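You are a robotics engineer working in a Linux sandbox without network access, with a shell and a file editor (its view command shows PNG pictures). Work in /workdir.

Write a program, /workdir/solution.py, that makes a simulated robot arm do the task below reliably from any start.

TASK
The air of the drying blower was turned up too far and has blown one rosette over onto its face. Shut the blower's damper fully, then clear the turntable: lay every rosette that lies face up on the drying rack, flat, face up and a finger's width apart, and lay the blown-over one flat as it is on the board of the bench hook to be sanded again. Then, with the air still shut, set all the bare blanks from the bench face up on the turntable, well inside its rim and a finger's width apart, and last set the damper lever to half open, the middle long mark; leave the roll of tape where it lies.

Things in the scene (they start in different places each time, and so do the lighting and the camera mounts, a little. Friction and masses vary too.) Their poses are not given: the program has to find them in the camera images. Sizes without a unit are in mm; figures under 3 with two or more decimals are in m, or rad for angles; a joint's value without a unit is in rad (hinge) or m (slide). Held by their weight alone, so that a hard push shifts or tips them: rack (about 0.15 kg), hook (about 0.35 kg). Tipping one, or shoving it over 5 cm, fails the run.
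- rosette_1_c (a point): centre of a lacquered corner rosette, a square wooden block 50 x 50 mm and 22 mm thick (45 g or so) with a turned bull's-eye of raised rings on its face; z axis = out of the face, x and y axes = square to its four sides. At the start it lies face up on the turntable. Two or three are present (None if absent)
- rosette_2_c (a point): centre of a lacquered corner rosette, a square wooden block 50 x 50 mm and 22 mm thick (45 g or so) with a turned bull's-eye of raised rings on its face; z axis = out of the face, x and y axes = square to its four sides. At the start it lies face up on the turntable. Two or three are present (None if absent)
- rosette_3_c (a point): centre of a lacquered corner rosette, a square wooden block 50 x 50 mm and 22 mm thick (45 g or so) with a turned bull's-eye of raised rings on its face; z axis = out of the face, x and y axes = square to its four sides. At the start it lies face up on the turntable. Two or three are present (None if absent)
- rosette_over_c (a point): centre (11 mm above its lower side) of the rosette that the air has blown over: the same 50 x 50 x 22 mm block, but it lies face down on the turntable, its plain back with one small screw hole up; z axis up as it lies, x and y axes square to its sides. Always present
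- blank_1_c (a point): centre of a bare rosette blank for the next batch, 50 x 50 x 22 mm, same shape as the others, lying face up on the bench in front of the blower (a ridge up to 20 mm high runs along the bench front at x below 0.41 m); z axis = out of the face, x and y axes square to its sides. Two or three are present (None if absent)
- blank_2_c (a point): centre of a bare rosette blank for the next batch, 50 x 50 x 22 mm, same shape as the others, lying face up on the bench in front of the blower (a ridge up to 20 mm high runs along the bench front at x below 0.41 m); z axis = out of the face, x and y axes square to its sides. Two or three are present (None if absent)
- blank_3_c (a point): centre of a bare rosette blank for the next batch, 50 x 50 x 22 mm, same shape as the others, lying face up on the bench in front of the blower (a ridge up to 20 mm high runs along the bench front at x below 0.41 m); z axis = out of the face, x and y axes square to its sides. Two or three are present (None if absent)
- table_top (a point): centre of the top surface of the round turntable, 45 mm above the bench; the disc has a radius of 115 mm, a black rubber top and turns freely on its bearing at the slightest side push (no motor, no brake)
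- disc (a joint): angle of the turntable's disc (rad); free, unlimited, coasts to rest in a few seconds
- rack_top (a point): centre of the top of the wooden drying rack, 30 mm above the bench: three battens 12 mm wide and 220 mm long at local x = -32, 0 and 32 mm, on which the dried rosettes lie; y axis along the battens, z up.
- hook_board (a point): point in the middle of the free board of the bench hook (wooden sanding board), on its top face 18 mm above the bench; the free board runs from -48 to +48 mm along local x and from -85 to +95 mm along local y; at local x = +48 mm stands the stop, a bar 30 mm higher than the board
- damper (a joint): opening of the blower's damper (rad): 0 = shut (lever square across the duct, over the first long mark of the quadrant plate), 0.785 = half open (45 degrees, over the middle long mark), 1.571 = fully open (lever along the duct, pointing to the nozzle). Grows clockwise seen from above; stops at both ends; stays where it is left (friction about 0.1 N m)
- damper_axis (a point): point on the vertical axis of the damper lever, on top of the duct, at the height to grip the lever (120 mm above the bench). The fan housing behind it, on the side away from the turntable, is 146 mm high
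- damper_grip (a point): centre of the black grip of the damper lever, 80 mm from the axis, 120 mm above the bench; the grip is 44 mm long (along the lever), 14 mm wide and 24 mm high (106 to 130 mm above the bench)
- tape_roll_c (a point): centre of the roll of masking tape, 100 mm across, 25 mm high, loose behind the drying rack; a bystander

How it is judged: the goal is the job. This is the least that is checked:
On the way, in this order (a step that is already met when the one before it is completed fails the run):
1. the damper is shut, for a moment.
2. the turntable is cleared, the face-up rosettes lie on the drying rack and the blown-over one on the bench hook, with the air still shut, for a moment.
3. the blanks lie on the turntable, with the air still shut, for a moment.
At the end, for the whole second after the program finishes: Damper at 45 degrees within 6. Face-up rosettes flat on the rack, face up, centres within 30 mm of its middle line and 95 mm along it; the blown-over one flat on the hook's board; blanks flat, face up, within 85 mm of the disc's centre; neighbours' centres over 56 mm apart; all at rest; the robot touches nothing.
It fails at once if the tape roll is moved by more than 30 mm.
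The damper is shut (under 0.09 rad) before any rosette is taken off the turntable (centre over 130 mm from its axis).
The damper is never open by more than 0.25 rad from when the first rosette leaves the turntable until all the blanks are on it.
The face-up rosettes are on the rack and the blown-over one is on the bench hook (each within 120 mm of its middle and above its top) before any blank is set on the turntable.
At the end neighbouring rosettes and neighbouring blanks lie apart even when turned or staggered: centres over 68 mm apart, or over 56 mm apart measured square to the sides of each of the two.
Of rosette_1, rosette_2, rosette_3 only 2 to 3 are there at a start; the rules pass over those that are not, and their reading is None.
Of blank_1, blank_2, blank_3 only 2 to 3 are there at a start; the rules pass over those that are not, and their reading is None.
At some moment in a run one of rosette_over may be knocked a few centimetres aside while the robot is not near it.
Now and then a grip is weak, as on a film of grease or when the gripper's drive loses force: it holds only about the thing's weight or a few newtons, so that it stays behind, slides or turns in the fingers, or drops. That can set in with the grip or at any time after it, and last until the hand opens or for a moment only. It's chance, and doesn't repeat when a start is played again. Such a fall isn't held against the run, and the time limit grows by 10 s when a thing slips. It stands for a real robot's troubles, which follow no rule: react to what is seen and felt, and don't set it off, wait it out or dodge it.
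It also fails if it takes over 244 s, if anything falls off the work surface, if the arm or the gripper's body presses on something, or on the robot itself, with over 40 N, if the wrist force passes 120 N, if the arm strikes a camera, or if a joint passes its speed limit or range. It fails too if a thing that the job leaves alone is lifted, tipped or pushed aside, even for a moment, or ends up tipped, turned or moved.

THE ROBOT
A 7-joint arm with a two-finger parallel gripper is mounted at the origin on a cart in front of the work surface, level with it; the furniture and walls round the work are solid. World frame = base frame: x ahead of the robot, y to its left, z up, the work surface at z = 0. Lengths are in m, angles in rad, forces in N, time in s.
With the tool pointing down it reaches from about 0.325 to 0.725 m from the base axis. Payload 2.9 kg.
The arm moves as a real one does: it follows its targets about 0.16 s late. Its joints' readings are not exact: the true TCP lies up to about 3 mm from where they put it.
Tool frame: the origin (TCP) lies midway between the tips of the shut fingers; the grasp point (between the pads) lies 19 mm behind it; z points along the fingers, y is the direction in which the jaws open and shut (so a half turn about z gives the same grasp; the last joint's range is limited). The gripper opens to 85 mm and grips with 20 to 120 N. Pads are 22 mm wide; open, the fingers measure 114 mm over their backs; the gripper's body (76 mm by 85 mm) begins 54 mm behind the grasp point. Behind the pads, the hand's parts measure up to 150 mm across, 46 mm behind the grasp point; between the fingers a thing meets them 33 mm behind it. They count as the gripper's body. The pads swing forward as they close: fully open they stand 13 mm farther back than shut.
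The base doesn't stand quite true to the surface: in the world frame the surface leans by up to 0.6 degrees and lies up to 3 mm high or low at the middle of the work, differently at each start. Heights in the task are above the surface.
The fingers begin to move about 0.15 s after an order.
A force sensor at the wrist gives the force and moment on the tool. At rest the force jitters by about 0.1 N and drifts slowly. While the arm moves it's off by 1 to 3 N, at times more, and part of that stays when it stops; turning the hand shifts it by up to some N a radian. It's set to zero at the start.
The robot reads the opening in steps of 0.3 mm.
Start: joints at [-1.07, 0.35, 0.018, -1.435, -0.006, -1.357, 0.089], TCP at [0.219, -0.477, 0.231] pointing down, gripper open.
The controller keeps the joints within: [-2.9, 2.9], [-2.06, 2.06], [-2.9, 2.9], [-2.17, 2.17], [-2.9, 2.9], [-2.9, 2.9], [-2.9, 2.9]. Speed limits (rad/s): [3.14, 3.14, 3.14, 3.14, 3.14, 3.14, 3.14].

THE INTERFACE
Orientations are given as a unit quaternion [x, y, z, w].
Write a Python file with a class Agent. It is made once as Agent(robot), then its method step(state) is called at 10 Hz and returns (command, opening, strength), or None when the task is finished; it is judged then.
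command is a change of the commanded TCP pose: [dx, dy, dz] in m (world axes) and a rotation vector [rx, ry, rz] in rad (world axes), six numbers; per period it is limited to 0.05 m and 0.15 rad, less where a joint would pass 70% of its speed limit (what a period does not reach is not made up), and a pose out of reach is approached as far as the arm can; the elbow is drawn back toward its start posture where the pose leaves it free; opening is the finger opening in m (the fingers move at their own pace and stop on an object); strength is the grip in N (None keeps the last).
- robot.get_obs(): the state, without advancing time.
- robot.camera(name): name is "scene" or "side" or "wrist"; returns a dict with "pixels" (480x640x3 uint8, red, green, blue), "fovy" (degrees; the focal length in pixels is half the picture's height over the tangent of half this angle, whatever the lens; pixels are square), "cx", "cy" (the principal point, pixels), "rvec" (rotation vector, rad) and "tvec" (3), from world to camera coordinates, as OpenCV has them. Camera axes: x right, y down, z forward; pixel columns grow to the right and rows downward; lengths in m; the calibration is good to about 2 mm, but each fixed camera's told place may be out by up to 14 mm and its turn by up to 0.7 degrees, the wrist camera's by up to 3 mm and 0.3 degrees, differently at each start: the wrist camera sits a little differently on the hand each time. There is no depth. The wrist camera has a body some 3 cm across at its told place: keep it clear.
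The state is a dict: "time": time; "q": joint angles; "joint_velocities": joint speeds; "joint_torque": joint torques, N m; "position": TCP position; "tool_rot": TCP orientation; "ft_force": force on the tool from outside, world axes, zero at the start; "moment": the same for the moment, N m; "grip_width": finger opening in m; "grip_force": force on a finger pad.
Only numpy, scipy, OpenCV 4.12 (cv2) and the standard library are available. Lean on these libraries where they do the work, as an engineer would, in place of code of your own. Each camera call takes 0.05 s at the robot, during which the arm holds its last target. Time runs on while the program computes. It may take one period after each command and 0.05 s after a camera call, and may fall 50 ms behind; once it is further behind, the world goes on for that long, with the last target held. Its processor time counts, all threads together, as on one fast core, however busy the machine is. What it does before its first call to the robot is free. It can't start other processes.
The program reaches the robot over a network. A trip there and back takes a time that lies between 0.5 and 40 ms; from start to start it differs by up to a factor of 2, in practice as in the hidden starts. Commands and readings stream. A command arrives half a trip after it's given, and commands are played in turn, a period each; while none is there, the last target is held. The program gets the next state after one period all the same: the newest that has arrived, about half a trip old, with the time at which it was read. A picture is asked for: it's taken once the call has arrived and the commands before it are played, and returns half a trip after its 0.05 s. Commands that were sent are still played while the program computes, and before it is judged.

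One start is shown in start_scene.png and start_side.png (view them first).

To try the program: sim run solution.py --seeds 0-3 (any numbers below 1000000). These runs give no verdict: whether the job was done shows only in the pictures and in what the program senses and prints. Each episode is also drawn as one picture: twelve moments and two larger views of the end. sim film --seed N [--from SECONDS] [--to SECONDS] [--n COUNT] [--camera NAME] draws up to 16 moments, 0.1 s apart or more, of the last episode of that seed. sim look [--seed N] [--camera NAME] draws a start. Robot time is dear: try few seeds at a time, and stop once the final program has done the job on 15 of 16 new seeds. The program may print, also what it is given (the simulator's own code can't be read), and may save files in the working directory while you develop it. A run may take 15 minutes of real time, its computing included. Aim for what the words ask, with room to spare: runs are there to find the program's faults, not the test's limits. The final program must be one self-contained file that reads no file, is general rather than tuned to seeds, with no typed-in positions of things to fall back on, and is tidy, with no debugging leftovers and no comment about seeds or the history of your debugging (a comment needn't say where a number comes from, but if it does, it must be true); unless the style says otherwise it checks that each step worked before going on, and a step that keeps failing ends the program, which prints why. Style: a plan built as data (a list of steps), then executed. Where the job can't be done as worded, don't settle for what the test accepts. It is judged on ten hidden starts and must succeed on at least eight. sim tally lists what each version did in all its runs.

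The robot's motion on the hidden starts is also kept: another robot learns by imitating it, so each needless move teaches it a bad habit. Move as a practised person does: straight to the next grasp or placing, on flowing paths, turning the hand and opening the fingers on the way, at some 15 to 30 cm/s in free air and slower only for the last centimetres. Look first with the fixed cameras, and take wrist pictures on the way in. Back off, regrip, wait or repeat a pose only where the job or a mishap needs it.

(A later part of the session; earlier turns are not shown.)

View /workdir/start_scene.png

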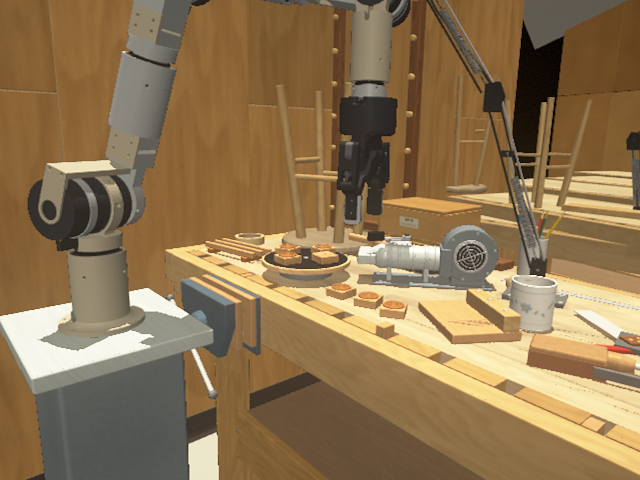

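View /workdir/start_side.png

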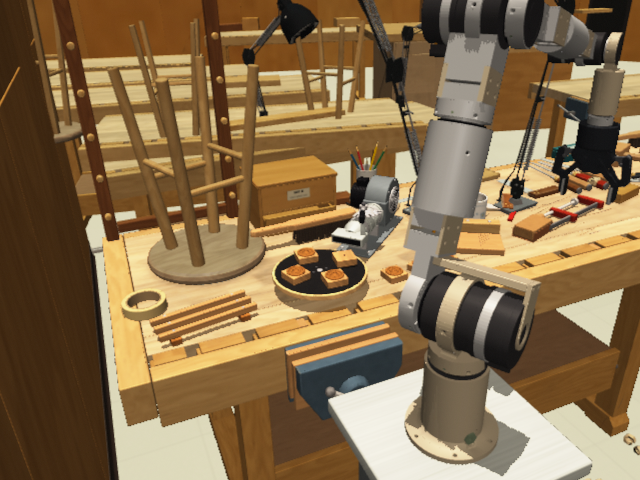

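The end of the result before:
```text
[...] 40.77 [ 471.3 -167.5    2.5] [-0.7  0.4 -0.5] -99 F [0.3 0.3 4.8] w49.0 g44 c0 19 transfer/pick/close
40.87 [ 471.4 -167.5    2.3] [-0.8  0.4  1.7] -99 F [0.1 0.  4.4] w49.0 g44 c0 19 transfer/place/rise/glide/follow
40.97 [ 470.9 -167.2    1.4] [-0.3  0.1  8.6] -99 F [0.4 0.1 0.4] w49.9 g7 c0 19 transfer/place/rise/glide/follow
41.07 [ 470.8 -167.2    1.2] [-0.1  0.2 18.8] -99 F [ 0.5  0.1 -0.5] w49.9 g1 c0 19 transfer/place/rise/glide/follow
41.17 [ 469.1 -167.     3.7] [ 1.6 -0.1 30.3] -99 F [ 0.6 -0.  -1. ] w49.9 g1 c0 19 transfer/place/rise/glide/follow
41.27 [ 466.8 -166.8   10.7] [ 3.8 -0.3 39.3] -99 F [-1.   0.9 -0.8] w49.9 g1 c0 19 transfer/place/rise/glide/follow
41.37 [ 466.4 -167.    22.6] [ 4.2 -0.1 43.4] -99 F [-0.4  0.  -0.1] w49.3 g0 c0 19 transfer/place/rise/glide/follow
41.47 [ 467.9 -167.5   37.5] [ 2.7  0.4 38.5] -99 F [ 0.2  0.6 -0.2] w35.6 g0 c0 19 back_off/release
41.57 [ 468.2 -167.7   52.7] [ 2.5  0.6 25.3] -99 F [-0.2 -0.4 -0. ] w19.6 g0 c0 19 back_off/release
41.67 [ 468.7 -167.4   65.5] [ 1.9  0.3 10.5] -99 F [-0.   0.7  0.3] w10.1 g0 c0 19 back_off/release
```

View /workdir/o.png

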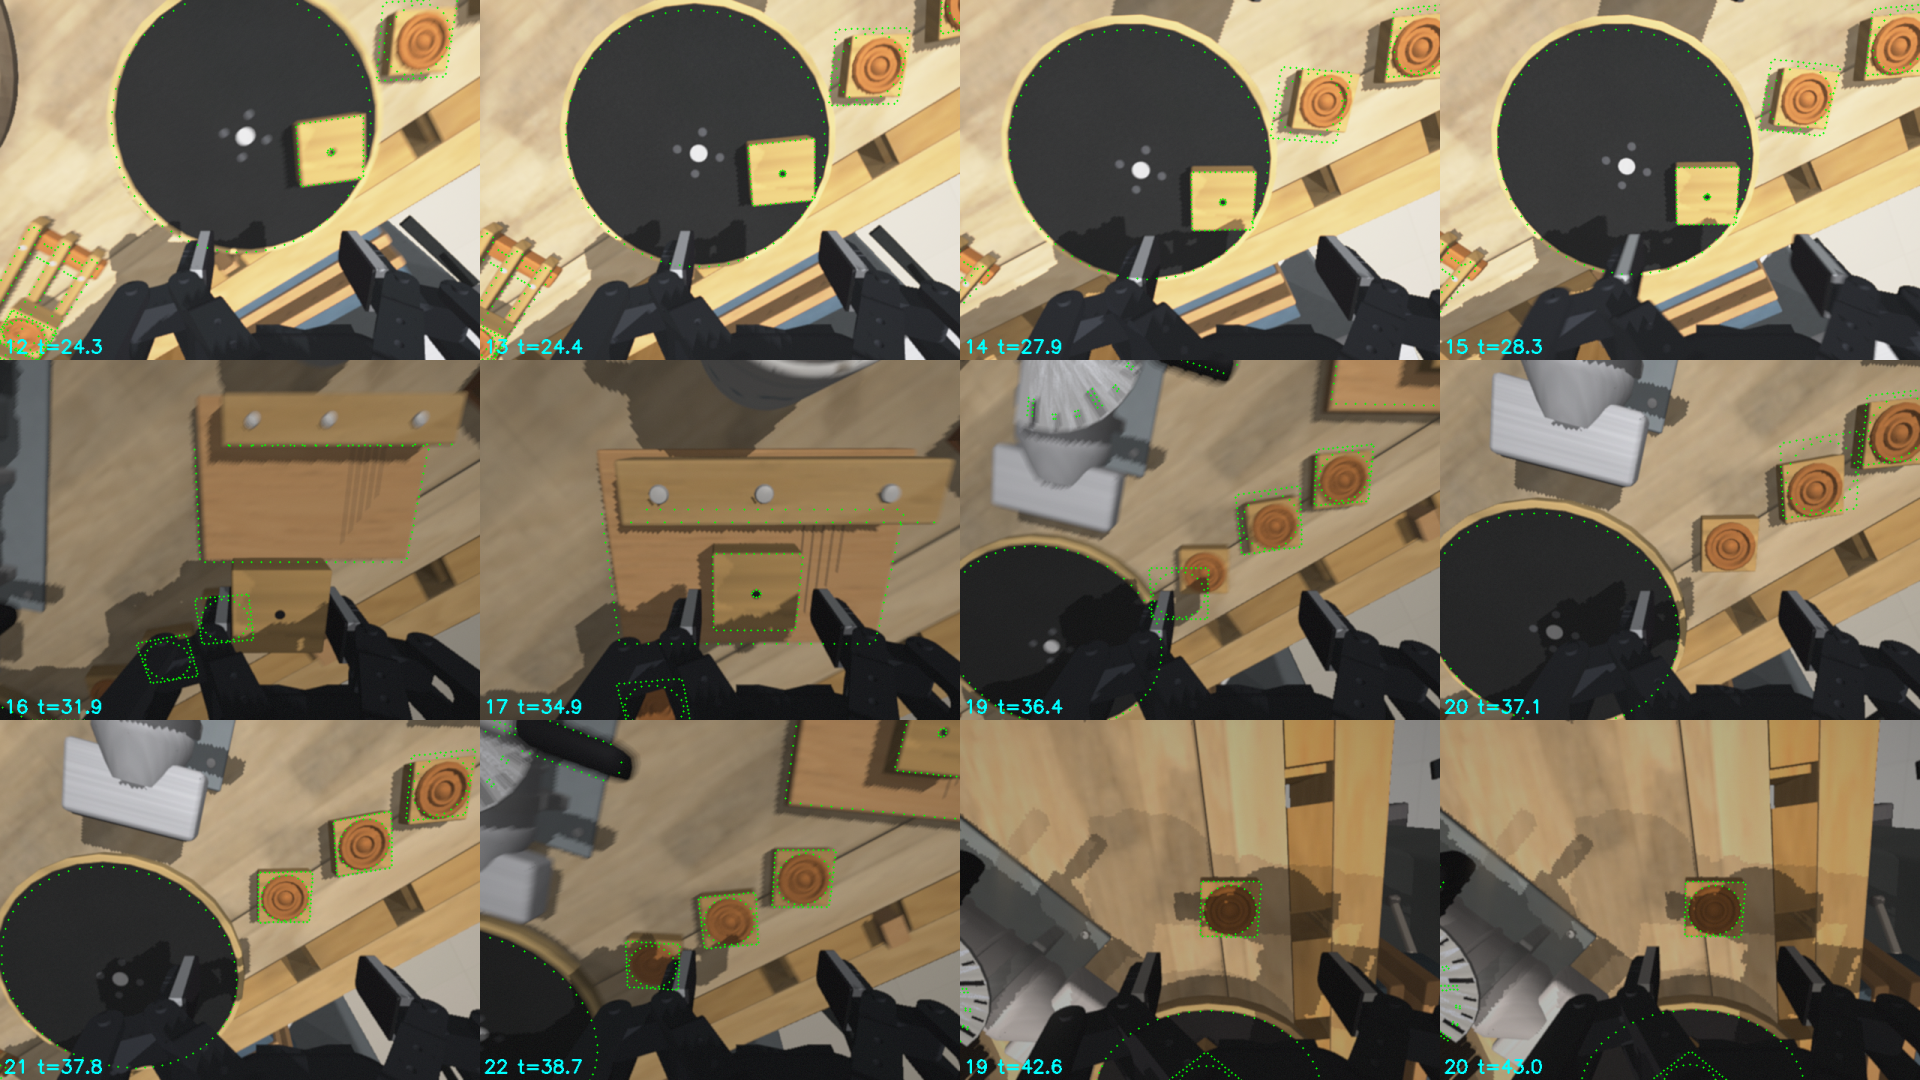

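```bash
cd /workdir; sed -n '/^def kernels/,$p' solution.py
```

```bash
cd /workdir; sed -n '1,/^def kernels/p' solution.py; ls runs; sim tally
```

```text
def kernels(res, core, inner, outer):
    """Masks of a disc and of a ring round it."""
    n = int(outer / res)
    r = np.hypot(*np.mgrid[-n:n + 1, -n:n + 1]) * res
    return np.uint8(r < core), np.uint8((r > inner) & (r < outer))


def mean_over(image, mask):
    return cv2.filter2D(image, -1, mask / mask.sum())


def peaks(view, strength, least, corner, res):
    """The local maxima of a map that lie within the picture, as points, strongest first."""
    top = (strength > least) & (strength == cv2.dilate(strength, np.ones((15, 15))))
    rows, columns = np.nonzero(np.pad(top[8:-8, 8:-8], 8))
    points = corner + res * np.column_stack([columns, rows, 0 * rows])[np.argsort(-strength[rows, columns])]
    return points[view.shows(points)]


def bulls_eyes(view, centre, half):
    """Round orange patches at the height of `centre`."""
    image, corner = view.from_above(centre, half + 0.02, 0.002)
    warmth = image[..., 1] + image[..., 2]
    core, ring = kernels(0.002, 0.017, 0.025, 0.030)
    contrast = cv2.erode(cv2.blur(warmth, (3, 3)), core) - mean_over(warmth, ring)
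    return peaks(view, (contrast > 0.45) * mean_over(warmth, kernels(0.002, 0.022, 0, 0.022)[0]), 0, corner, 0.002)


def screw_holes(view, centre, half):
    """Small dark dots in wood at the height of `centre`."""
    image, corner = view.from_above(centre, half + 0.008, 0.001)
    brightness, redness, yellowness = cv2.split(image)
    core, ring = kernels(0.001, 0.0015, 0.005, 0.008)
    wooden = cv2.blur(redness + yellowness, (17, 17)) > 0.7
    return peaks(view, wooden * (cv2.erode(brightness, ring) - mean_over(brightness, core)), 0.1, corner, 0.001)


def find_lever(view, centre, half, yaws):
    """Pose of the damper lever (a dark nut, a bright bar and a black grip), or None."""
    image, corner = view.from_above(centre, half, 0.001)
    core, ring = kernels(0.001, 0.005, 0.007, 0.010)
    brightness = image[..., 0].copy()
    contrast = mean_over(brightness, ring) - cv2.dilate(brightness, core)
    fits = [(0.35, None)]
    for nut in peaks(view, contrast, 0.1, corner, 0.001)[:8]:
        score, pose = search(view, LEVER, nut, 0.004, yaws, 0.002, 0.25)
        bright, dark = (np.log(view.sample(posed(bar(*span, 0.002, 0.004), pose)[0][None])).mean()
                        for span in ((0.014, 0.05), (0.064, 0.094)))
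        fits.append((score * np.clip(bright - dark, 0, 1), pose))
    return max(fits, key=lambda fit: fit[0])[1]


def block_outline(view, face, pose):
    """A block's upper edges, and the lower edges of the sides that face the camera."""
    points, normals = posed(FOOT[face], pose)
    to_eye = view.eye - points
    return np.vstack([BLOCK[face], FOOT[face][np.sum(to_eye[:, :2] * unit(normals).T, axis=1) > 0.1 * to_eye[:, 2]]])


def find_blocks(view, centre, half, faces, levels, least=0.45):
    """(face, pose) of the blocks within `half` of `centre` that lie on a surface at one of the levels."""
    fits = []
    for face in faces:
        top = BLOCK[face][0, 2]
        spots = bulls_eyes if face == "up" else screw_holes
        for spot in spots(view, np.r_[centre[:2], np.mean(levels) + top], half)[:8]:
            score, pose = max((search(view, BLOCK[face], view.slide(spot, z + top) - (0, 0, top), 0.0045, fan(0, 45, 5), 0.0015)
                               for z in levels), key=lambda fit: fit[0])
            if score > least and (face != "up" or search(view, RINGS, pose, 0, [0], 0.0015)[0] > 0.3):
                fits.append((score, face, pose))
    found = []
    for _, face, pose in sorted(fits, key=lambda fit: -fit[0]):
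        if all(apart(pose, other) > 0.03 for _, other in found):
            found.append((face, refine(view, block_outline(view, face, pose), pose, (0.0025, 0.0012), 0.002)))
    return found


# ---------------------------------------------------------------------------------------------
# Moving.

def attitude(pose):
    return Rotation.from_euler("ZX", [pose[3], np.pi])


class Arm:
    """An aim point runs along straight legs; the hand follows a moving average of it, which rounds the corners.

    The methods that take time are generators that yield one command per period.
    """

    SMOOTHING = np.array([1, 2, 2, 2, 1]) / 8

    def __init__(self, state):
        self.state = state
        self.aim = np.r_[START, self.pose[3]]
        self.sent = self.aim.copy()
        self.trail = deque([self.aim.copy()] * len(self.SMOOTHING), len(self.SMOOTHING))
        self.opening, self.strength = 0.085, 40
        self.holding = False

    @property
    def pose(self):
        heading = Rotation.from_quat(self.state["tool_rot"]).apply([1, 0, 0])
        return np.r_[self.state["position"], EASY_YAW + wrap(bearing(heading) - EASY_YAW)]

    @property
    def force(self):
        return np.array(self.state["ft_force"])

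    def tick(self, count=1):
        for _ in range(count):
            self.trail.append(self.aim.copy())
            pose = self.SMOOTHING @ np.array(self.trail)
            command = np.r_[pose[:3] - self.sent[:3], (attitude(pose) * attitude(self.sent).inv()).as_rotvec()]
            self.sent = pose
            yield command, self.opening, self.strength
            if self.holding and self.state["grip_width"] < SIDE - 0.008:
                raise Mishap("the block slipped out of the fingers")

    def stop_at(self, pose):
        self.aim = pose.copy()
        self.trail.extend([pose.copy()] * len(self.SMOOTHING))

    def leg(self, goal, speed):
        """Aim points, a period apart, from the present one to the goal."""
        move = goal - self.aim
        duration = max(np.linalg.norm(move[:3]) / speed, abs(move[3]) / TURN_RATE)
        return np.linspace(self.aim, goal, max(1, int(np.ceil(duration / PERIOD - 0.2))) + 1)[1:]

    def follow(self, path):
        for point in path:
            self.aim = point
            yield from self.tick()

    def glide(self, goal, speed):
        """Returns when the aim point arrives, with the hand still under way."""
        yield from self.follow(self.leg(goal, speed))

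    def lower(self, goal, limit=10):
        """Down to the goal, slower at the end. False if the hand met something on the way."""
        free = self.force[2]
        for height, speed in ((0.015, SLOW), (0, SLOW / 2), (0, 0), (0, 0), (0, 0), (0, 0)):
            for point in self.leg(shifted(goal, z=height), speed) if speed else [goal]:
                yield from self.follow([point])
                if self.force[2] - free > limit:
                    self.stop_at(self.pose)
                    return False
        return True

    def feel(self, path, along, limit):
        """Creep along the path until the force along `along` has risen by `limit`; whether it has."""
        free = self.force @ along
        for point in [*path, path[-1], path[-1]]:
            self.stop_at(point)
            yield from self.tick()
            if self.force @ along - free > limit:
                self.stop_at((self.pose + point) / 2)
                return True
        return False

    def close(self, strength):
        """Grip; returns the width at which the fingers stopped."""
        self.opening, self.strength = 0.0, strength
        yield from self.tick(2)
        for _ in range(15):
            before = self.state["grip_width"]
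            yield from self.tick()
            if abs(self.state["grip_width"] - before) < 0.0007:
                break
        return self.state["grip_width"]

    def release(self, opening):
        self.holding, self.opening = False, opening
        held = self.state["grip_width"]
        for _ in range(8):
            yield from self.tick()
            if self.state["grip_width"] > min(held + 0.003, opening - 0.002):
                break


def hand_points(opening):
    """Points round the lower edges of the fingers, knuckles and wrist camera: (x ahead, y left, height above TCP)."""
    parts = [rectangle(0, side * (opening / 2 + 0.0075), 0.011, 0.0075, 0.003, 0.004) for side in (-1, 1)]
    parts += [rectangle(0, 0, 0.018, opening / 2 + 0.022, 0.035, 0.01), rectangle(0, 0, 0.038, 0.075, 0.060, 0.015),
              circle(0.018, 0.122, 10) + (0.081, 0.019, 0, 0)]
    return np.vstack(parts)


def clearance(hand, opening, boxes):
    """Least level distance from the hand to boxes (pose of the top's centre, half sizes, corner radius)."""
    points, _ = posed(hand_points(opening), hand)
    least = np.inf
    for top, half, radius in boxes:
        low = points[points[:, 2] < top[2] + 0.004]
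        if len(low):
            d = np.abs(turned(low[:, :2] - top[:2], -top[3])) - half
            distance = np.linalg.norm(np.maximum(d, 0), axis=1) + np.minimum(d.max(axis=1), 0)
            least = min(least, distance.min() - radius)
    return least


# ---------------------------------------------------------------------------------------------
# The job.

@dataclass(eq=False)
class Block:
    kind: str               # "rosette", "over" or "blank"
    face: str               # "up" or "down", as it lies
    pose: np.ndarray
    slot: int | None = None
    done: bool = False
    lost: bool = False


def proper_face(kind):
    return "down" if kind == "over" else "up"


class Agent:
    def __init__(self, robot):
        self.robot = robot
        self.arm = None
        self.script = self.execute(PLAN)
        self.blocks = []
        self.disc = self.rack = self.hook = self.blower = None
        self.quadrant = self.lever = None       # both at the damper's axis; the quadrant's yaw is that of "shut"
        self.group = None                       # frame of the group of blanks on the turntable
        self.first_glimpse = []                 # the blanks, as the scene camera showed them at the start
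        self.correction = {}                    # per fixed camera: from where it puts things to where they are

    def step(self, state):
        self.arm = self.arm or Arm(state)
        self.arm.state = state
        return next(self.script, None)

    def execute(self, plan):
        for step in plan:
            for _ in range(TRIES):
                try:
                    yield from getattr(self, step.action)(*step.arguments)
                    break
                except Mishap as mishap:
                    print(f"{self.arm.state['time']:.1f} s, {step.title}: {mishap}")
                    yield from self.back_off()
            else:
                print(f"Stopped: could not {step.title} in {TRIES} tries.")
                return
        yield from self.arm.tick(4)
        print("Done.")

    def look(self, camera="wrist"):
        view = View(self.robot.camera(camera))
        view.eye += self.correction.get(camera, 0)
        return view

    def sight(self, read, what):
        """What `read` makes of a wrist picture taken under way or, failing that, of one taken at rest."""
        for wait in (0, 6):
            yield from self.arm.tick(wait)
            result = read(self.look())
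            if result is not None:
                return result
        raise Mishap(f"{what} is not to be seen")

    # Ways.

    def back_off(self):
        """After a mishap: come to rest, let go and rise."""
        arm = self.arm
        arm.holding = False
        arm.aim = arm.sent.copy()
        yield from arm.release(max(0.066, arm.opening))
        yield from self.rise()

    def rise(self):
        aim = self.arm.aim
        if aim[2] < CARRY_Z:
            yield from self.arm.glide(np.r_[aim[:2], CARRY_Z, aim[3]], NEAR)

    def travel(self, goal):
        """Through free air to the goal: round the front of the blower or, from or to a place close by, over it."""
        arm, axis = self.arm, self.quadrant[:2]
        radius = min(0.195, apart(arm.aim, axis), apart(goal, axis))
        if radius < 0.17:
            if arm.aim[2] < HIGH_Z and apart(arm.aim, axis) < 0.17:
                yield from arm.glide(np.r_[arm.aim[:2], HIGH_Z, arm.aim[3]], NEAR)
            goal = np.r_[goal[:2], max(goal[2], HIGH_Z), goal[3]]
        path = arm.leg(goal, FAST)
        for point in path:
            if radius >= 0.17 and apart(point, axis) < radius and point[2] < HIGH_Z:
                point[:2] = axis + radius * unit(bearing(point[:2] - axis))
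            elif radius < 0.17 and apart(point, axis) < 0.2:
                point[2] = max(point[2], HIGH_Z)
        yield from arm.follow(path)

    def approach(self, hand, arc):
        """Swing in to just above the hand pose, from `arc` higher up."""
        hover = shifted(hand, z=HOVER)
        if apart(self.arm.aim, hover) > 0.08:
            back = 0.035 * unit(bearing(self.arm.aim - hover))
            yield from self.travel(np.r_[hover[:2] + back, max(hover[2] + arc, CARRY_Z), hover[3]])
        yield from self.arm.glide(hover, NEAR)

    # The first look.

    def survey(self):
        """The turntable, the blower beside it, the bench hook on the blower's side and the rack on the other."""
        scene, side = self.look("scene"), self.look("side")

        def find(name, view, outline, z, y0, y1, yaws, res, *edges):
            centre = np.array([np.mean(REACH_X), (y0 + y1) / 2, z])
            score, pose = search(view, outline, centre, (np.ptp(REACH_X) / 2, abs(y1 - y0) / 2), yaws, res, *edges)
            if score < 0.15:
                raise Mishap(f"the fixed cameras do not show the {name}")
            return pose

        self.disc = find("turntable", side, DISC, DISC_Z, -REACH_Y, REACH_Y, [0], 0.004, 0.5)
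        grey = True
        for view in (scene, side):
            image, corner = view.from_above(shifted(self.disc, z=0.03), 0.3, 0.005)
            warmth = image[..., 1] + image[..., 2]
            grey = grey & (warmth < np.percentile(warmth, 5) + 0.45) & (image[..., 0] > 4.3)
        xy = corner[:2] + 0.005 * np.argwhere(grey)[:, ::-1]
        xy = xy[np.abs(np.linalg.norm(xy - self.disc[:2], axis=1) - 0.2) < 0.07]
        if len(xy) < 50:
            raise Mishap("the fixed cameras do not show the blower beside the turntable")
        self.blower = np.median(xy, axis=0)
        y, way = self.disc[1], np.sign(self.blower[1] - self.disc[1])
        self.rack = find("rack", side, RACK, RACK_Z, y - way * 0.2, -way * REACH_Y, fan(0, 36, 3), 0.003, 0.2, 0.5)
        self.hook = find("bench hook", scene, HOOK, HOOK_Z, self.blower[1] + way * 0.1, way * REACH_Y,
                         fan(way * np.pi / 4, 45, 3), 0.003, 0.15, 0.5)
        self.first_glimpse = self.glimpse_blanks(scene)
        yield from self.arm.tick()

    def glimpse_blanks(self, scene):
        """Bull's-eyes that the scene camera shows on the bench between the turntable and the bench hook."""
        points = bulls_eyes(scene, np.r_[(self.disc + self.hook)[:2] / 2, SHOULDER], 0.16)
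        return [p for p in points if p[0] > RIDGE_X and apart(p, self.disc) > DISC_RADIUS]

    # The damper.

    def damper_angle(self):
        return wrap(self.quadrant[3] - self.lever[3])

    def on_lever(self, angle):
        """Hand pose on the lever's grip at this opening of the damper, the camera towards the axis."""
< truncated lines 347-400 >
...rom self.swing(angle, 0.02)
            to_stop = [self.on_lever(a) for a in np.arange(0.01, -0.09, -0.012)]
            yield from arm.feel(to_stop, np.r_[unit(self.quadrant[3] - np.pi / 2), 0], 3)
        yield from arm.release(0.045)
        yield from arm.glide(shifted(arm.aim, z=HOVER), NEAR)
        angle = yield from self.sight(self.read_damper, "the damper's quadrant")
        if abs(angle - target) > np.radians(3):
            raise Mishap(f"the damper stands at {np.degrees(angle):.0f} degrees")

    def swing(self, start, end):
        count = int(abs(end - start) / 0.09) + 1
        yield from self.arm.follow([self.on_lever(a) for a in np.linspace(start, end, count + 1)[1:]])
        yield from self.arm.tick(5)

    # Keeping track of the blocks.

    def waiting(self, kind):
        return [b for b in self.blocks if b.kind == kind and not b.done]

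    def done(self, kind):
        return [b for b in self.blocks if b.kind == kind and b.done]

    def known(self):
        return [b for b in self.blocks if not b.lost]

    def on_disc(self, pose):
        return apart(pose, self.disc) < DISC_RADIUS

    def spun(self, pose, angle):
        """Where a pose on the turntable gets to when that turns by the angle."""
        return np.r_[self.disc[:2] + turned(pose[:2] - self.disc[:2], angle), pose[2], pose[3] + angle]

    def follow_turntable(self, found):
        """Turn everything known to lie on the turntable by the angle that explains most of the finds."""
        riders = [b for b in self.known() if self.on_disc(b.pose)]
        pairs = [(b.pose, pose) for b in riders for face, pose in found if face == b.face]

        def merit(angle):
            return sum(apart(self.spun(old, angle), new) < 0.006 and abs(wrap(old[3] + angle - new[3], np.pi / 2)) < 0.1
                       for old, new in pairs) - 0.1 * abs(angle)

        angle = max([0, *(wrap(bearing(new - self.disc) - bearing(old - self.disc)) for old, new in pairs)], key=merit)
        for block in riders:
            block.pose = self.spun(block.pose, angle)
        if self.group is not None:
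            self.group = self.spun(self.group, angle)

    def update(self, found):
        """Give known blocks the poses found; returns the blocks seen and the finds that fit none."""
        self.follow_turntable(found)
        known = self.known()
        cost = np.array([[min(1, apart(b.pose, pose) / (0.09 if b.kind == "over" else 0.03) + (face != b.face))
                          for face, pose in found] for b in known]).reshape(len(known), len(found))
        matches = {j: known[i] for i, j in zip(*linear_sum_assignment(cost)) if cost[i, j] < 1}
        for j, block in matches.items():
            block.pose = found[j][1]
            block.done = block.done and self.in_place(block, 0.011)
        return list(matches.values()), [find for j, find in enumerate(found) if j not in matches]

    def in_place(self, block, tolerance):
        goal = self.place_for(block)
        if block.kind == "over":
            off = turned(block.pose[:2] - goal[:2], -goal[3])
            return np.all(np.abs(off) < (0.025, 0.055)) and abs(block.pose[2] - goal[2]) < 0.012
        return apart(block.pose, goal) < tolerance and abs(wrap(block.pose[3] - goal[3], np.pi / 2)) < 20 * tolerance

    def see_near(self, view, pose, half=0.1):
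        """Update the blocks round a pose and at its level, adding any missed so far; returns the known ones seen."""
        seen, new = self.update(find_blocks(view, pose, half, ["up", "down"], [pose[2]]))
        if not any(b.lost for b in self.blocks):
            for face, found in new:
                if face == "up" and self.group is None and self.on_disc(found) and self.on_disc(pose):
                    self.blocks.append(Block("rosette", face, found))
        return seen

    def see_blanks(self, view):
        """List the blanks. They also tell how far off the scene camera is, and so where the bench hook stands."""
        _, new = self.update(find_blocks(view, (self.disc + self.hook) / 2, 0.17, ["up"], [0.0]))
        self.blocks += [Block("blank", *find) for find in new if apart(find[1], self.disc) > DISC_RADIUS + 0.02]
        blanks = [b.pose[:3] + (0, 0, SHOULDER) for b in self.waiting("blank")]
        if "scene" not in self.correction and len(blanks) == len(self.first_glimpse) > 0:
            self.correction["scene"] = np.mean(blanks, axis=0) - np.mean(self.first_glimpse, axis=0)
            self.hook[:3] += self.correction["scene"]

    def read_disc(self, view):
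        """Find the turntable and list what lies on it."""
        disc = locate(view, DISC, self.disc, 0.05, [0], 0.002, 0.35, faint=0.5, reaches=(0.008, 0.002))
        if disc is None:
            return None
        if "side" not in self.correction:
            self.correction["side"] = (disc - self.disc)[:3]
            self.rack[:3] += self.correction["side"]
            rack = locate(view, RACK, self.rack, 0.07, fan(self.rack[3], 8, 2), 0.002, 0.45, 400, give=0.0003)
            self.rack = self.rack if rack is None else rack
        self.disc = disc
        self.blocks = [b for b in self.blocks if not self.on_disc(b.pose)]
        for face, pose in find_blocks(view, disc, DISC_RADIUS, ["up", "down"], [disc[2]]):
            if self.on_disc(pose):
                self.blocks.append(Block("rosette" if face == "up" else "over", face, pose))
        return disc

    def see_turntable(self):
        yaw = np.clip(self.arm.aim[3], EASY_YAW - 0.6, EASY_YAW + 0.6)
        self.arm.opening = 0.085
        yield from self.rise()
        yield from self.travel(np.r_[self.disc[:2] - 0.04 * unit(yaw), LOOK_Z, yaw])
        yield from self.arm.tick(2)
        yield from self.sight(self.read_disc, "the turntable")

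    def look_from(self, point, z):
        """Bring the hand to rest above a point."""
        arm = self.arm
        arm.opening = 0.085
        yield from self.rise()
        yield from self.travel(np.r_[point[:2], max(z, CARRY_Z), np.clip(arm.aim[3], *YAW_RANGE)])
        yield from arm.tick(4)

    def hunt(self, block):
        """Find a block that is not where it should be, near where it was last known."""
        for xy, z in (((0, 0), block.pose[2] + 0.09), ((0, 0.08), 0.21), ((0, -0.08), 0.21)):
            spot = block.pose[:2] + xy
            yield from self.look_from(spot, z)
            _, new = self.update(find_blocks(self.look(), spot, 0.15, ["up", "down"], self.levels(), 0.42))
            if new:
                block.face, block.pose = min(new, key=lambda find: apart(find[1], block.pose))
                block.lost = False
                if block.face != proper_face(block.kind):
                    raise Mishap("the block has turned over")
                return
        raise Mishap("a block is lost")

    def levels(self):
        return self.disc[2] - DISC_Z + np.array([0, HOOK_Z, RACK_Z, DISC_Z])

    # Picking and placing.

    def obstacles(self, but):
        duct = np.r_[self.quadrant[:2], 0, self.quadrant[3] - np.pi / 2]
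        boxes = [(shifted(b.pose, z=THICK), SIDE / 2, 0) for b in self.known() if b is not but]
        return boxes + [(np.array([RIDGE_X - 0.03, 0, RIDGE_Z, 0]), (0.03, 1), 0),
                        (shifted(self.disc, z=-0.004), 0, DISC_RADIUS),
                        (shifted(self.rack, z=-0.004), (0.042, 0.110), 0),
                        (shifted(self.hook, (0.015, 0.005), -0.004), (0.063, 0.090), 0),
                        (shifted(self.hook, (0.063, 0), 0.030), (0.015, 0.085), 0),
                        (shifted(duct, z=0.1), (0.122, 0.042), 0),
                        (shifted(duct, (-0.16, 0), 0.146), (0.08, 0.06), 0),
                        (shifted(self.lever, (0.05, 0), 0.010), (0.052, 0.008), 0)]

    def best_grasp(self, blocks):
        """(block, hand pose, opening) with room for the fingers and the least way and turning."""
        aim, options = self.arm.aim, []
        for block in blocks:
            boxes = self.obstacles(block)
            for quarter in range(4):
                yaw = EASY_YAW + wrap(block.pose[3] + quarter * np.pi / 2 - EASY_YAW)
                if not YAW_RANGE[0] <= yaw <= YAW_RANGE[1]:
                    continue
                hand = np.r_[block.pose[:2], block.pose[2] + GRASP_HEIGHT, yaw]
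                opening = 0.070
                room = clearance(hand, opening, boxes)
                squeeze = np.clip(0.006 - room, 0, 0.005)
                cost = (400 * max(0.006 - room, 0) + abs(yaw - aim[3]) + abs(yaw - EASY_YAW) + 3 * apart(hand, aim))
                options.append((cost, block, hand, opening - 2 * squeeze))
        return min(options, key=lambda option: option[0])[1:]

    def pick(self, blocks):
        arm = self.arm
        block, hand, arm.opening = self.best_grasp(blocks)
        yield from self.rise()
        yield from self.approach(hand, 0.035)
        for looks in range(20):
            before = block.pose
            try:
                yield from self.sight(lambda view: block in self.see_near(view, before) or None, "the block")
            except Mishap:
                block.lost = True
                raise
            _, hand, arm.opening = self.best_grasp([block])
            if apart(before, block.pose) < (0.003 if looks else 0.008):
                break
            # The block has moved, and the turntable may still be coasting.
            yield from arm.tick(5) if looks else arm.glide(shifted(hand, z=HOVER), SLOW)
        yield from self.line_up(hand)
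        if not (yield from arm.lower(hand)):
            raise Mishap("the fingers met something on the way down")
        width = yield from arm.close(40)
        if abs(width - SIDE) > 0.004:
            raise Mishap(f"the fingers closed to {1000 * width:.0f} mm")
        arm.holding = True
        return block

    def line_up(self, hand):
        """Take up the last picture's correction while there is still height to spare."""
        arm = self.arm
        if apart(hand, arm.aim) > 0.008 or abs(hand[3] - arm.aim[3]) > 0.15:
            yield from arm.glide(shifted(hand, z=HOVER - 0.004), NEAR)
        yield from arm.glide(shifted(hand, z=HOVER - 0.012), SLOW)

    def place_for(self, block):
        """Where the block belongs; the yaw is the hand's."""
        if block.kind == "over":
            return shifted(self.hook, (0.003, 0.005))
        if block.slot is None:
            block.slot = min({0, 1, 2} - {b.slot for b in self.blocks if b.kind == block.kind}, default=None)
        if block.slot is None:
            raise Mishap("there are more blocks than places")
        if block.kind == "rosette":
            return shifted(self.rack, RACK_SLOTS[block.slot], yaw=-np.pi / 2)
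        if self.group is None:
            self.group = np.r_[self.disc[:3], np.clip(self.arm.aim[3], EASY_YAW - 0.7, EASY_YAW + 0.3)]
        goal = shifted(self.group, DISC_SLOTS[block.slot])
        return np.r_[goal[:3], EASY_YAW + wrap(goal[3] - EASY_YAW, np.pi)]

    def see_destination(self, kind):
        """Take a close look, where one is needed, at what a block of this kind is laid on."""
        first = not self.done(kind)
        if kind == "rosette" and first:
            self.rack = yield from self.sight(lambda view: locate(
                view, RACK, self.rack, 0.07, fan(self.rack[3], 10, 2), 0.002, 0.5, 260, give=0.002), "the rack")
        elif kind == "over":
            self.hook = yield from self.sight(lambda view: locate(
                view, HOOK, self.hook, 0.06, fan(self.hook[3], 12, 2), 0.002, 0.35, 260, give=0.0003), "the bench hook")
        elif kind == "blank" and not first:
            yield from self.arm.tick(2)
            self.see_near(self.look(), self.disc, 0.08)

    def place(self, block):
        arm = self.arm
        block.lost = True
        try:
            yield from self.rise()
            yield from self.approach(shifted(self.place_for(block), z=GRASP_HEIGHT), 0.015)
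            yield from self.see_destination(block.kind)
            goal = self.place_for(block)
            hand = shifted(goal, z=GRASP_HEIGHT)
            yield from self.line_up(hand)
            if (yield from arm.lower(shifted(hand, z=0.003), 5)):
                yield from arm.feel(arm.leg(shifted(hand, z=-0.007), CREEP), np.array([0, 0, 1]), 2)
        finally:
            if apart(arm.pose, block.pose) > 0.02:
                block.pose = np.r_[arm.pose[:2], DISC_Z, 0]
        yield from arm.release(0.062)
        yield from self.rise()
        found = find_blocks(self.look(), goal, 0.02, [block.face], [goal[2]], 0.35)
        if not found:
            raise Mishap("the block does not lie where it was put")
        block.pose, block.lost = found[0][1], False
        if not self.in_place(block, 0.007):
            raise Mishap("the block lies askew")
        block.done = True

    def transfer(self, kind):
        if kind == "over" and not any(b.kind == kind for b in self.blocks):
            self.blocks.append(Block(kind, "down", self.disc.copy(), lost=True))
        while blocks := self.waiting(kind):
            blocks = [b for b in blocks if b.slot is not None] or blocks
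            for block in blocks:
                if block.lost:
                    yield from self.hunt(block)
            block = yield from self.pick(blocks)
            yield from self.place(block)

    # Checks with the fixed cameras. The hand goes to look only if they show something amiss.

    def check_turntable(self):
        image, _ = self.look("side").from_above(self.disc, 0.092, 0.002)
        inside, _ = kernels(0.002, 0.092, 0, 0.002 * (len(image) // 2 + 0.5))
        woodiness = image.sum(axis=2)
        woodiness[inside == 0] = np.inf
        standing_out = woodiness - cv2.erode(cv2.blur(np.minimum(woodiness, 20), (9, 9)), np.ones((35, 35)))
        if np.mean(standing_out[inside > 0] > 1.5) > 0.03:
            yield from self.see_turntable()
        yield from self.transfer("rosette")
        yield from self.transfer("over")

    def check_bench(self):
        for point in self.glimpse_blanks(self.look("scene")):
            if len(self.done("blank")) < len(DISC_SLOTS):
                yield from self.look_from(point, LOOK_Z)
                self.see_blanks(self.look())
        yield from self.transfer("blank")

    def check_hook(self):
        block, = self.done("over") or self.waiting("over")
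        if block.done:
            scene = self.look("scene")
            outline = block_outline(scene, "down", block.pose)
            score, pose = search(scene, outline, block.pose, 0.07, fan(block.pose[3], 45, 5), 0.002)
            if score < 0.3 or not self.in_place(Block("over", "down", pose), 0.0):
                block.lost, block.done = True, False
        if block.lost:
            yield from self.hunt(block)
            block.done = self.in_place(block, 0.0)
        yield from self.transfer("over")
```

```text
"""Shut the damper, clear the turntable, load the blanks, set the damper half open.

The fixed cameras give the rough layout. Wrist pictures taken on the way in give exact
poses, by fitting each thing's outline to the edges in the picture. A pose is
(x, y, z, yaw); a block's z is that of the surface it lies on.
"""
from collections import deque, namedtuple
from dataclasses import dataclass

import cv2
import numpy as np
from scipy.optimize import linear_sum_assignment
from scipy.spatial.transform import Rotation

cv2.setNumThreads(1)

Step = namedtuple("Step", "title action arguments")
PLAN = [
    Step("find the things on the bench", "survey", ()),
    Step("shut the damper", "set_damper", (0.0,)),
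    Step("see what lies on the turntable", "see_turntable", ()),
    Step("lay the face-up rosettes on the rack", "transfer", ("rosette",)),
    Step("lay the blown-over rosette on the bench hook", "transfer", ("over",)),
    Step("make sure that the turntable is clear", "check_turntable", ()),
    Step("set the blanks on the turntable", "transfer", ("blank",)),
    Step("make sure that no blank is left", "check_bench", ()),
    Step("make sure that the rosette lies on the bench hook", "check_hook", ()),
    Step("set the damper half open", "set_damper", (np.pi / 4,)),
    Step("make sure that the rosette still lies on the bench hook", "check_hook", ()),
]
TRIES = 6

# The robot.
PERIOD = 0.1
START = (0.219, -0.477, 0.231)
FAST, NEAR, SLOW, CREEP = 0.27, 0.17, 0.12, 0.012     # m/s
TURN_RATE = 1.3                                       # rad/s
EASY_YAW = np.radians(-70)                            # hand's heading that suits most of the job
YAW_RANGE = np.radians([-160, 20])                    # keeps the wrist camera off the back of the bench
GRASP_HEIGHT = 0.0035                                 # TCP above the surface a block lies on
HOVER = 0.055                                         # the last stretch is straight down from here
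CARRY_Z = 0.098                                       # clears blocks on the turntable
HIGH_Z = 0.165                                        # clears the blower
LOOK_Z = 0.19
REACH_X, REACH_Y = (0.38, 0.66), 0.56                 # the part of the bench that the hand can work on

# The things.
SIDE, THICK, SHOULDER = 0.050, 0.022, 0.018           # a block; its rings stand above the shoulder
DISC_Z, DISC_RADIUS, RACK_Z, HOOK_Z = 0.045, 0.115, 0.030, 0.018
LEVER_Z, LEVER_ARM, PLATE_DROP = 0.120, 0.080, 0.012
RIDGE_X, RIDGE_Z = 0.41, 0.020

# Places, in the frame of the rack or of the group of blanks. On the rack each rosette bridges two battens.
RACK_SLOTS = [(-0.016, 0.072), (-0.016, 0.0), (-0.016, -0.072)]
DISC_SLOTS = [(0.037, -0.028), (0.0, 0.050), (-0.037, -0.028)]


class Mishap(Exception):
    """Something did not go as it should; the step is taken up again."""


def unit(angle):
    return np.array([np.cos(angle), np.sin(angle)])


def bearing(v):
    return np.arctan2(v[1], v[0])


def turned(xy, angle):
    c, s = unit(angle)
    return np.asarray(xy) @ np.array([[c, s], [-s, c]])


def wrap(angle, period=2 * np.pi):
    return (angle + period / 2) % period - period / 2


def apart(a, b):
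    return np.hypot(a[0] - b[0], a[1] - b[1])


def shifted(pose, xy=(0, 0), z=0.0, yaw=0.0):
    """The pose moved within its own frame."""
    return pose + np.r_[turned(xy, pose[3]), z, yaw]


def fan(centre, half, step):
    """Angles round `centre` (rad), out to `half` degrees either way."""
    return centre + np.radians(np.arange(-half, half + step / 2, step))


# ---------------------------------------------------------------------------------------------
# Outlines: rows of (x, y, z, direction of the edge's normal) in a thing's own frame.

def line(a, b, z, step):
    a, b = np.array(a), np.array(b)
    n = max(2, int(apart(a, b) / step))
    xy = a + np.outer((np.arange(n) + 0.5) / n, b - a)
    return np.column_stack([xy, np.full(n, z), np.full(n, bearing(b - a) - np.pi / 2)])


def rectangle(x, y, half_x, half_y, z, step):
    corners = np.array([(-1, -1), (1, -1), (1, 1), (-1, 1)]) * (half_x, half_y) + (x, y)
    return np.vstack([line(corners[i - 1], corners[i], z, step) for i in range(4)])


def bar(x0, x1, half_width, step):
    return np.vstack([line((x0, y), (x1, y), 0, step) for y in (-half_width, half_width)])


def circle(radius, z, n):
    angles = np.arange(n) * 2 * np.pi / n
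    return np.column_stack([radius * unit(angles).T, np.full(n, z), angles])


def posed(outline, pose):
    points = np.column_stack([turned(outline[:, :2], pose[3]), outline[:, 2]]) + pose[:3]
    return points, outline[:, 3] + pose[3]


def quadrant_mark(degrees):
    mark = bar(0.041, 0.052, 0.0013, 0.002) if degrees % 45 == 0 else bar(0.047, 0.052, 0.0008, 0.002)
    return np.column_stack(posed(mark, np.array([0, 0, 0, -np.radians(degrees)])))


DISC = circle(0.1084, 0, 72)
RACK = np.vstack([rectangle(x, 0, 0.006, 0.110, 0, 0.012) for x in (-0.032, 0, 0.032)]
                 + [line((x - 0.008, y), (x + 0.008, y), -0.011, 0.004)
                    for x in (-0.016, 0.016) for y in (-0.088, -0.068, 0.068, 0.088)])
HOOK = np.vstack([line((-0.048, -0.085), (-0.048, 0.095), 0, 0.008)]
                 + [line((-0.048, y), (0.048, y), 0, 0.006) for y in (-0.085, 0.095)]
                 + [line((0.048, -0.085), (0.048, 0.072), z, 0.008) for z in (0, 0.030)])
LEVER = np.vstack([circle(0.006, 0.004, 10), circle(0.0105, 0, 14)[1:], bar(0.014, 0.056, 0.0048, 0.005),
                   bar(0.061, 0.097, 0.007, 0.003), line((0.101, -0.004), (0.101, 0.004), 0, 0.003)])
QUADRANT = np.vstack([quadrant_mark(degrees) for degrees in range(0, 91, 15)])
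RINGS = circle(0.0223, 0.0195, 24)
BLOCK = {"up": np.vstack([rectangle(0, 0, 0.0248, 0.0248, SHOULDER, 0.004), RINGS]),
         "down": np.vstack([rectangle(0, 0, 0.0248, 0.0248, THICK, 0.004), circle(0.0025, THICK, 8)])}
FOOT = {"up": rectangle(0, 0, 0.0248, 0.0248, 0, 0.004),
        "down": rectangle(0, 0, 0.0248, 0.0248, THICK - SHOULDER, 0.004)}


# ---------------------------------------------------------------------------------------------
# Seeing.

class View:
    """One picture with its calibration."""

    # Log RGB to brightness, redness and yellowness; shadows hardly change the last two.
    MIX = np.float32([[1 / 3, 1 / 3, 1 / 3], [3, -3, 0], [0, 3, -3]])

    def __init__(self, shot):
        f = shot["pixels"].shape[0] / 2 / np.tan(np.radians(shot["fovy"]) / 2)
        rotation = Rotation.from_rotvec(shot["rvec"]).as_matrix()
        self.eye = -rotation.T @ shot["tvec"]
        self.matrix = np.array([[f, 0, shot["cx"]], [0, f, shot["cy"]], [0, 0, 1]]) @ rotation
        self.rgb = cv2.GaussianBlur(shot["pixels"].astype(np.float32) + 8, (3, 3), 0.6)

    def project(self, points):
        p = (points - self.eye) @ self.matrix.T
        return p[..., :2] / p[..., 2:]

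    def shows(self, points, last_row=480):
        u, v = self.project(points).T
        return (u > 2) & (u < 637) & (v > 2) & (v < last_row - 3)

    def slide(self, points, z):
        """The points moved along their lines of sight to height z."""
        ray = points - self.eye
        return self.eye + ray * ((z - self.eye[2]) / ray[..., 2])[..., None]

    def sample(self, points):
        return cv2.remap(self.rgb, self.project(points).astype(np.float32), None, cv2.INTER_LINEAR,
                         borderMode=cv2.BORDER_REPLICATE)

    def from_above(self, centre, half, res):
        """A map of the level plane through `centre` (columns x, rows y) and where its first cell lies."""
        n = np.ceil(np.broadcast_to(half, 2) / res).astype(int)
        corner = np.r_[centre[:2] - n * res, centre[2]]
        homography = self.matrix @ np.column_stack([[res, 0, 0], [0, res, 0], corner - self.eye])
        image = cv2.warpPerspective(self.rgb, homography, tuple(2 * n + 1), borderMode=cv2.BORDER_REPLICATE,
                                    flags=cv2.INTER_LINEAR | cv2.WARP_INVERSE_MAP)
        return cv2.transform(cv2.log(image), self.MIX), corner


def search(view, outline, centre, span, yaws, res, faint=0.15, shading=1.0):
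    """Score (1 at best) and pose at which the outline lies best along edges.

    `faint` edges count half; `shading` weighs changes of brightness, such as shadows, against those of colour.
    """
    shapes = []
    for yaw in yaws:
        points, normals = posed(outline, np.r_[centre[:3], yaw])
        shapes.append((np.rint((view.slide(points, centre[2]) - centre[:3])[:, :2] / res).astype(int), normals))
    m = max(np.abs(cells).max() for cells, _ in shapes)
    n = np.ceil(np.broadcast_to(span, 2) / res).astype(int)
    image, _ = view.from_above(centre, (n + m - 0.5) * res, res)
    gx, gy = (cv2.Sobel(image, cv2.CV_32F, *order, scale=0.25) for order in ((1, 0), (0, 1)))
    xx, yy, xy = (cv2.transform(a * b, np.array([[shading ** 2, 1, 1]])) for a, b in ((gx, gx), (gy, gy), (gx, gy)))
    doubled_angle = np.stack([xx - yy, 2 * xy]) / (xx + yy + faint ** 2)
    windows = np.lib.stride_tricks.sliding_window_view(doubled_angle, tuple(2 * n[::-1] + 1), axis=(1, 2))
    found = []
    for yaw, (cells, normals) in zip(yaws, shapes):
        weights = np.float32(unit(2 * normals) / len(cells))
        _, score, _, at = cv2.minMaxLoc(np.tensordot(weights, windows[:, cells[:, 1] + m, cells[:, 0] + m], 2))
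        found.append((score, np.r_[centre[:2] + (at - n) * res, centre[2], yaw]))
    return max(found, key=lambda f: f[0])


def refine(view, outline, pose, reaches=(0.003, 0.0015), give=0.005):
    """Robust fit of the outline to the strongest edges within each reach; z may `give` about that much."""
    pose, z = pose.copy(), pose[2]
    prior = 1e-3 * np.diag([1, 1, 1 / give, 1])
    for reach in reaches:
        points, normals = posed(outline, pose)
        n, arm, ray = unit(normals).T, points - pose[:3], points - view.eye
        across = np.pad(n, ((0, 0), (0, 1)))[:, None]
        offsets = np.linspace(-reach, reach, 21)
        outer, inner = (view.sample(points[:, None] + (offsets[:, None] + d) * across) for d in (5e-4, -5e-4))
        slope = np.linalg.norm(outer - inner, axis=2) / outer.mean(axis=(1, 2))[:, None]
        gap = offsets[np.argmax(slope * (1 - 0.5 * (offsets / reach) ** 2), axis=1)]
        good = (np.abs(gap) < reach) & (slope.max(axis=1) > 0.06)
        jacobian = np.column_stack([n, -np.sum(n * ray[:, :2], axis=1) / ray[:, 2],
                                    arm[:, 0] * n[:, 1] - arm[:, 1] * n[:, 0]])
        change = np.zeros(4)
        for scale in (3e-3, 2e-3, 1e-3, 6e-4, 6e-4):
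            w = good / np.hypot(1, (gap - jacobian @ change) / scale)
            change = np.linalg.lstsq(np.vstack([jacobian * w[:, None], prior]),
                                     np.r_[gap * w, prior[:, 2] * (z - pose[2])], rcond=None)[0]
        pose += change
    return pose


def locate(view, outline, guess, span, yaws, res, least, last_row=310, faint=0.15, **fit):
    """Exact pose of an outline near `guess` in a wrist picture, or None. The fingers begin at `last_row`."""
    shown = outline[view.shows(posed(outline, guess)[0], last_row)]
    if len(shown) < 0.35 * len(outline):
        return None
    score, pose = search(view, shown, guess, span, yaws, res, faint)
    return refine(view, shown, pose, **fit) if score > least else None


def kernels(res, core, inner, outer):
2252747.pkl
2252996.pkl
2253347.pkl
2253525.pkl
2254779.pkl
2254787.pkl
2254791.pkl
2254929.pkl
version 1, cap.py: 2 runs, on seeds 0-1; peak wrist force 1 N, highest fall 0 mm, largest shift of a thing to be left alone 0 mm
version 2, survey.py: 2 runs, on seeds 0-1; peak wrist force 4 N, highest fall 0 mm, largest shift of a thing to be left alone 0 mm
version 3, survey.py: 6 runs, on seeds 2-7; peak wrist force 3 N, highest fall 0 mm, largest shift of a thing to be left alone 0 mm
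version 4, dev.py: 13 runs, on seeds 2,10-13,21,27,30,34,36-37; peak wrist force 46 N, highest fall 10 mm, largest shift of a thing to be left alone 0 mm
version 5, fly.py: 16 runs, on seeds 20-35; peak wrist force 3 N, highest fall 0 mm, largest shift of a thing to be left alone 0 mm
The program as it stands hasn't run.
```

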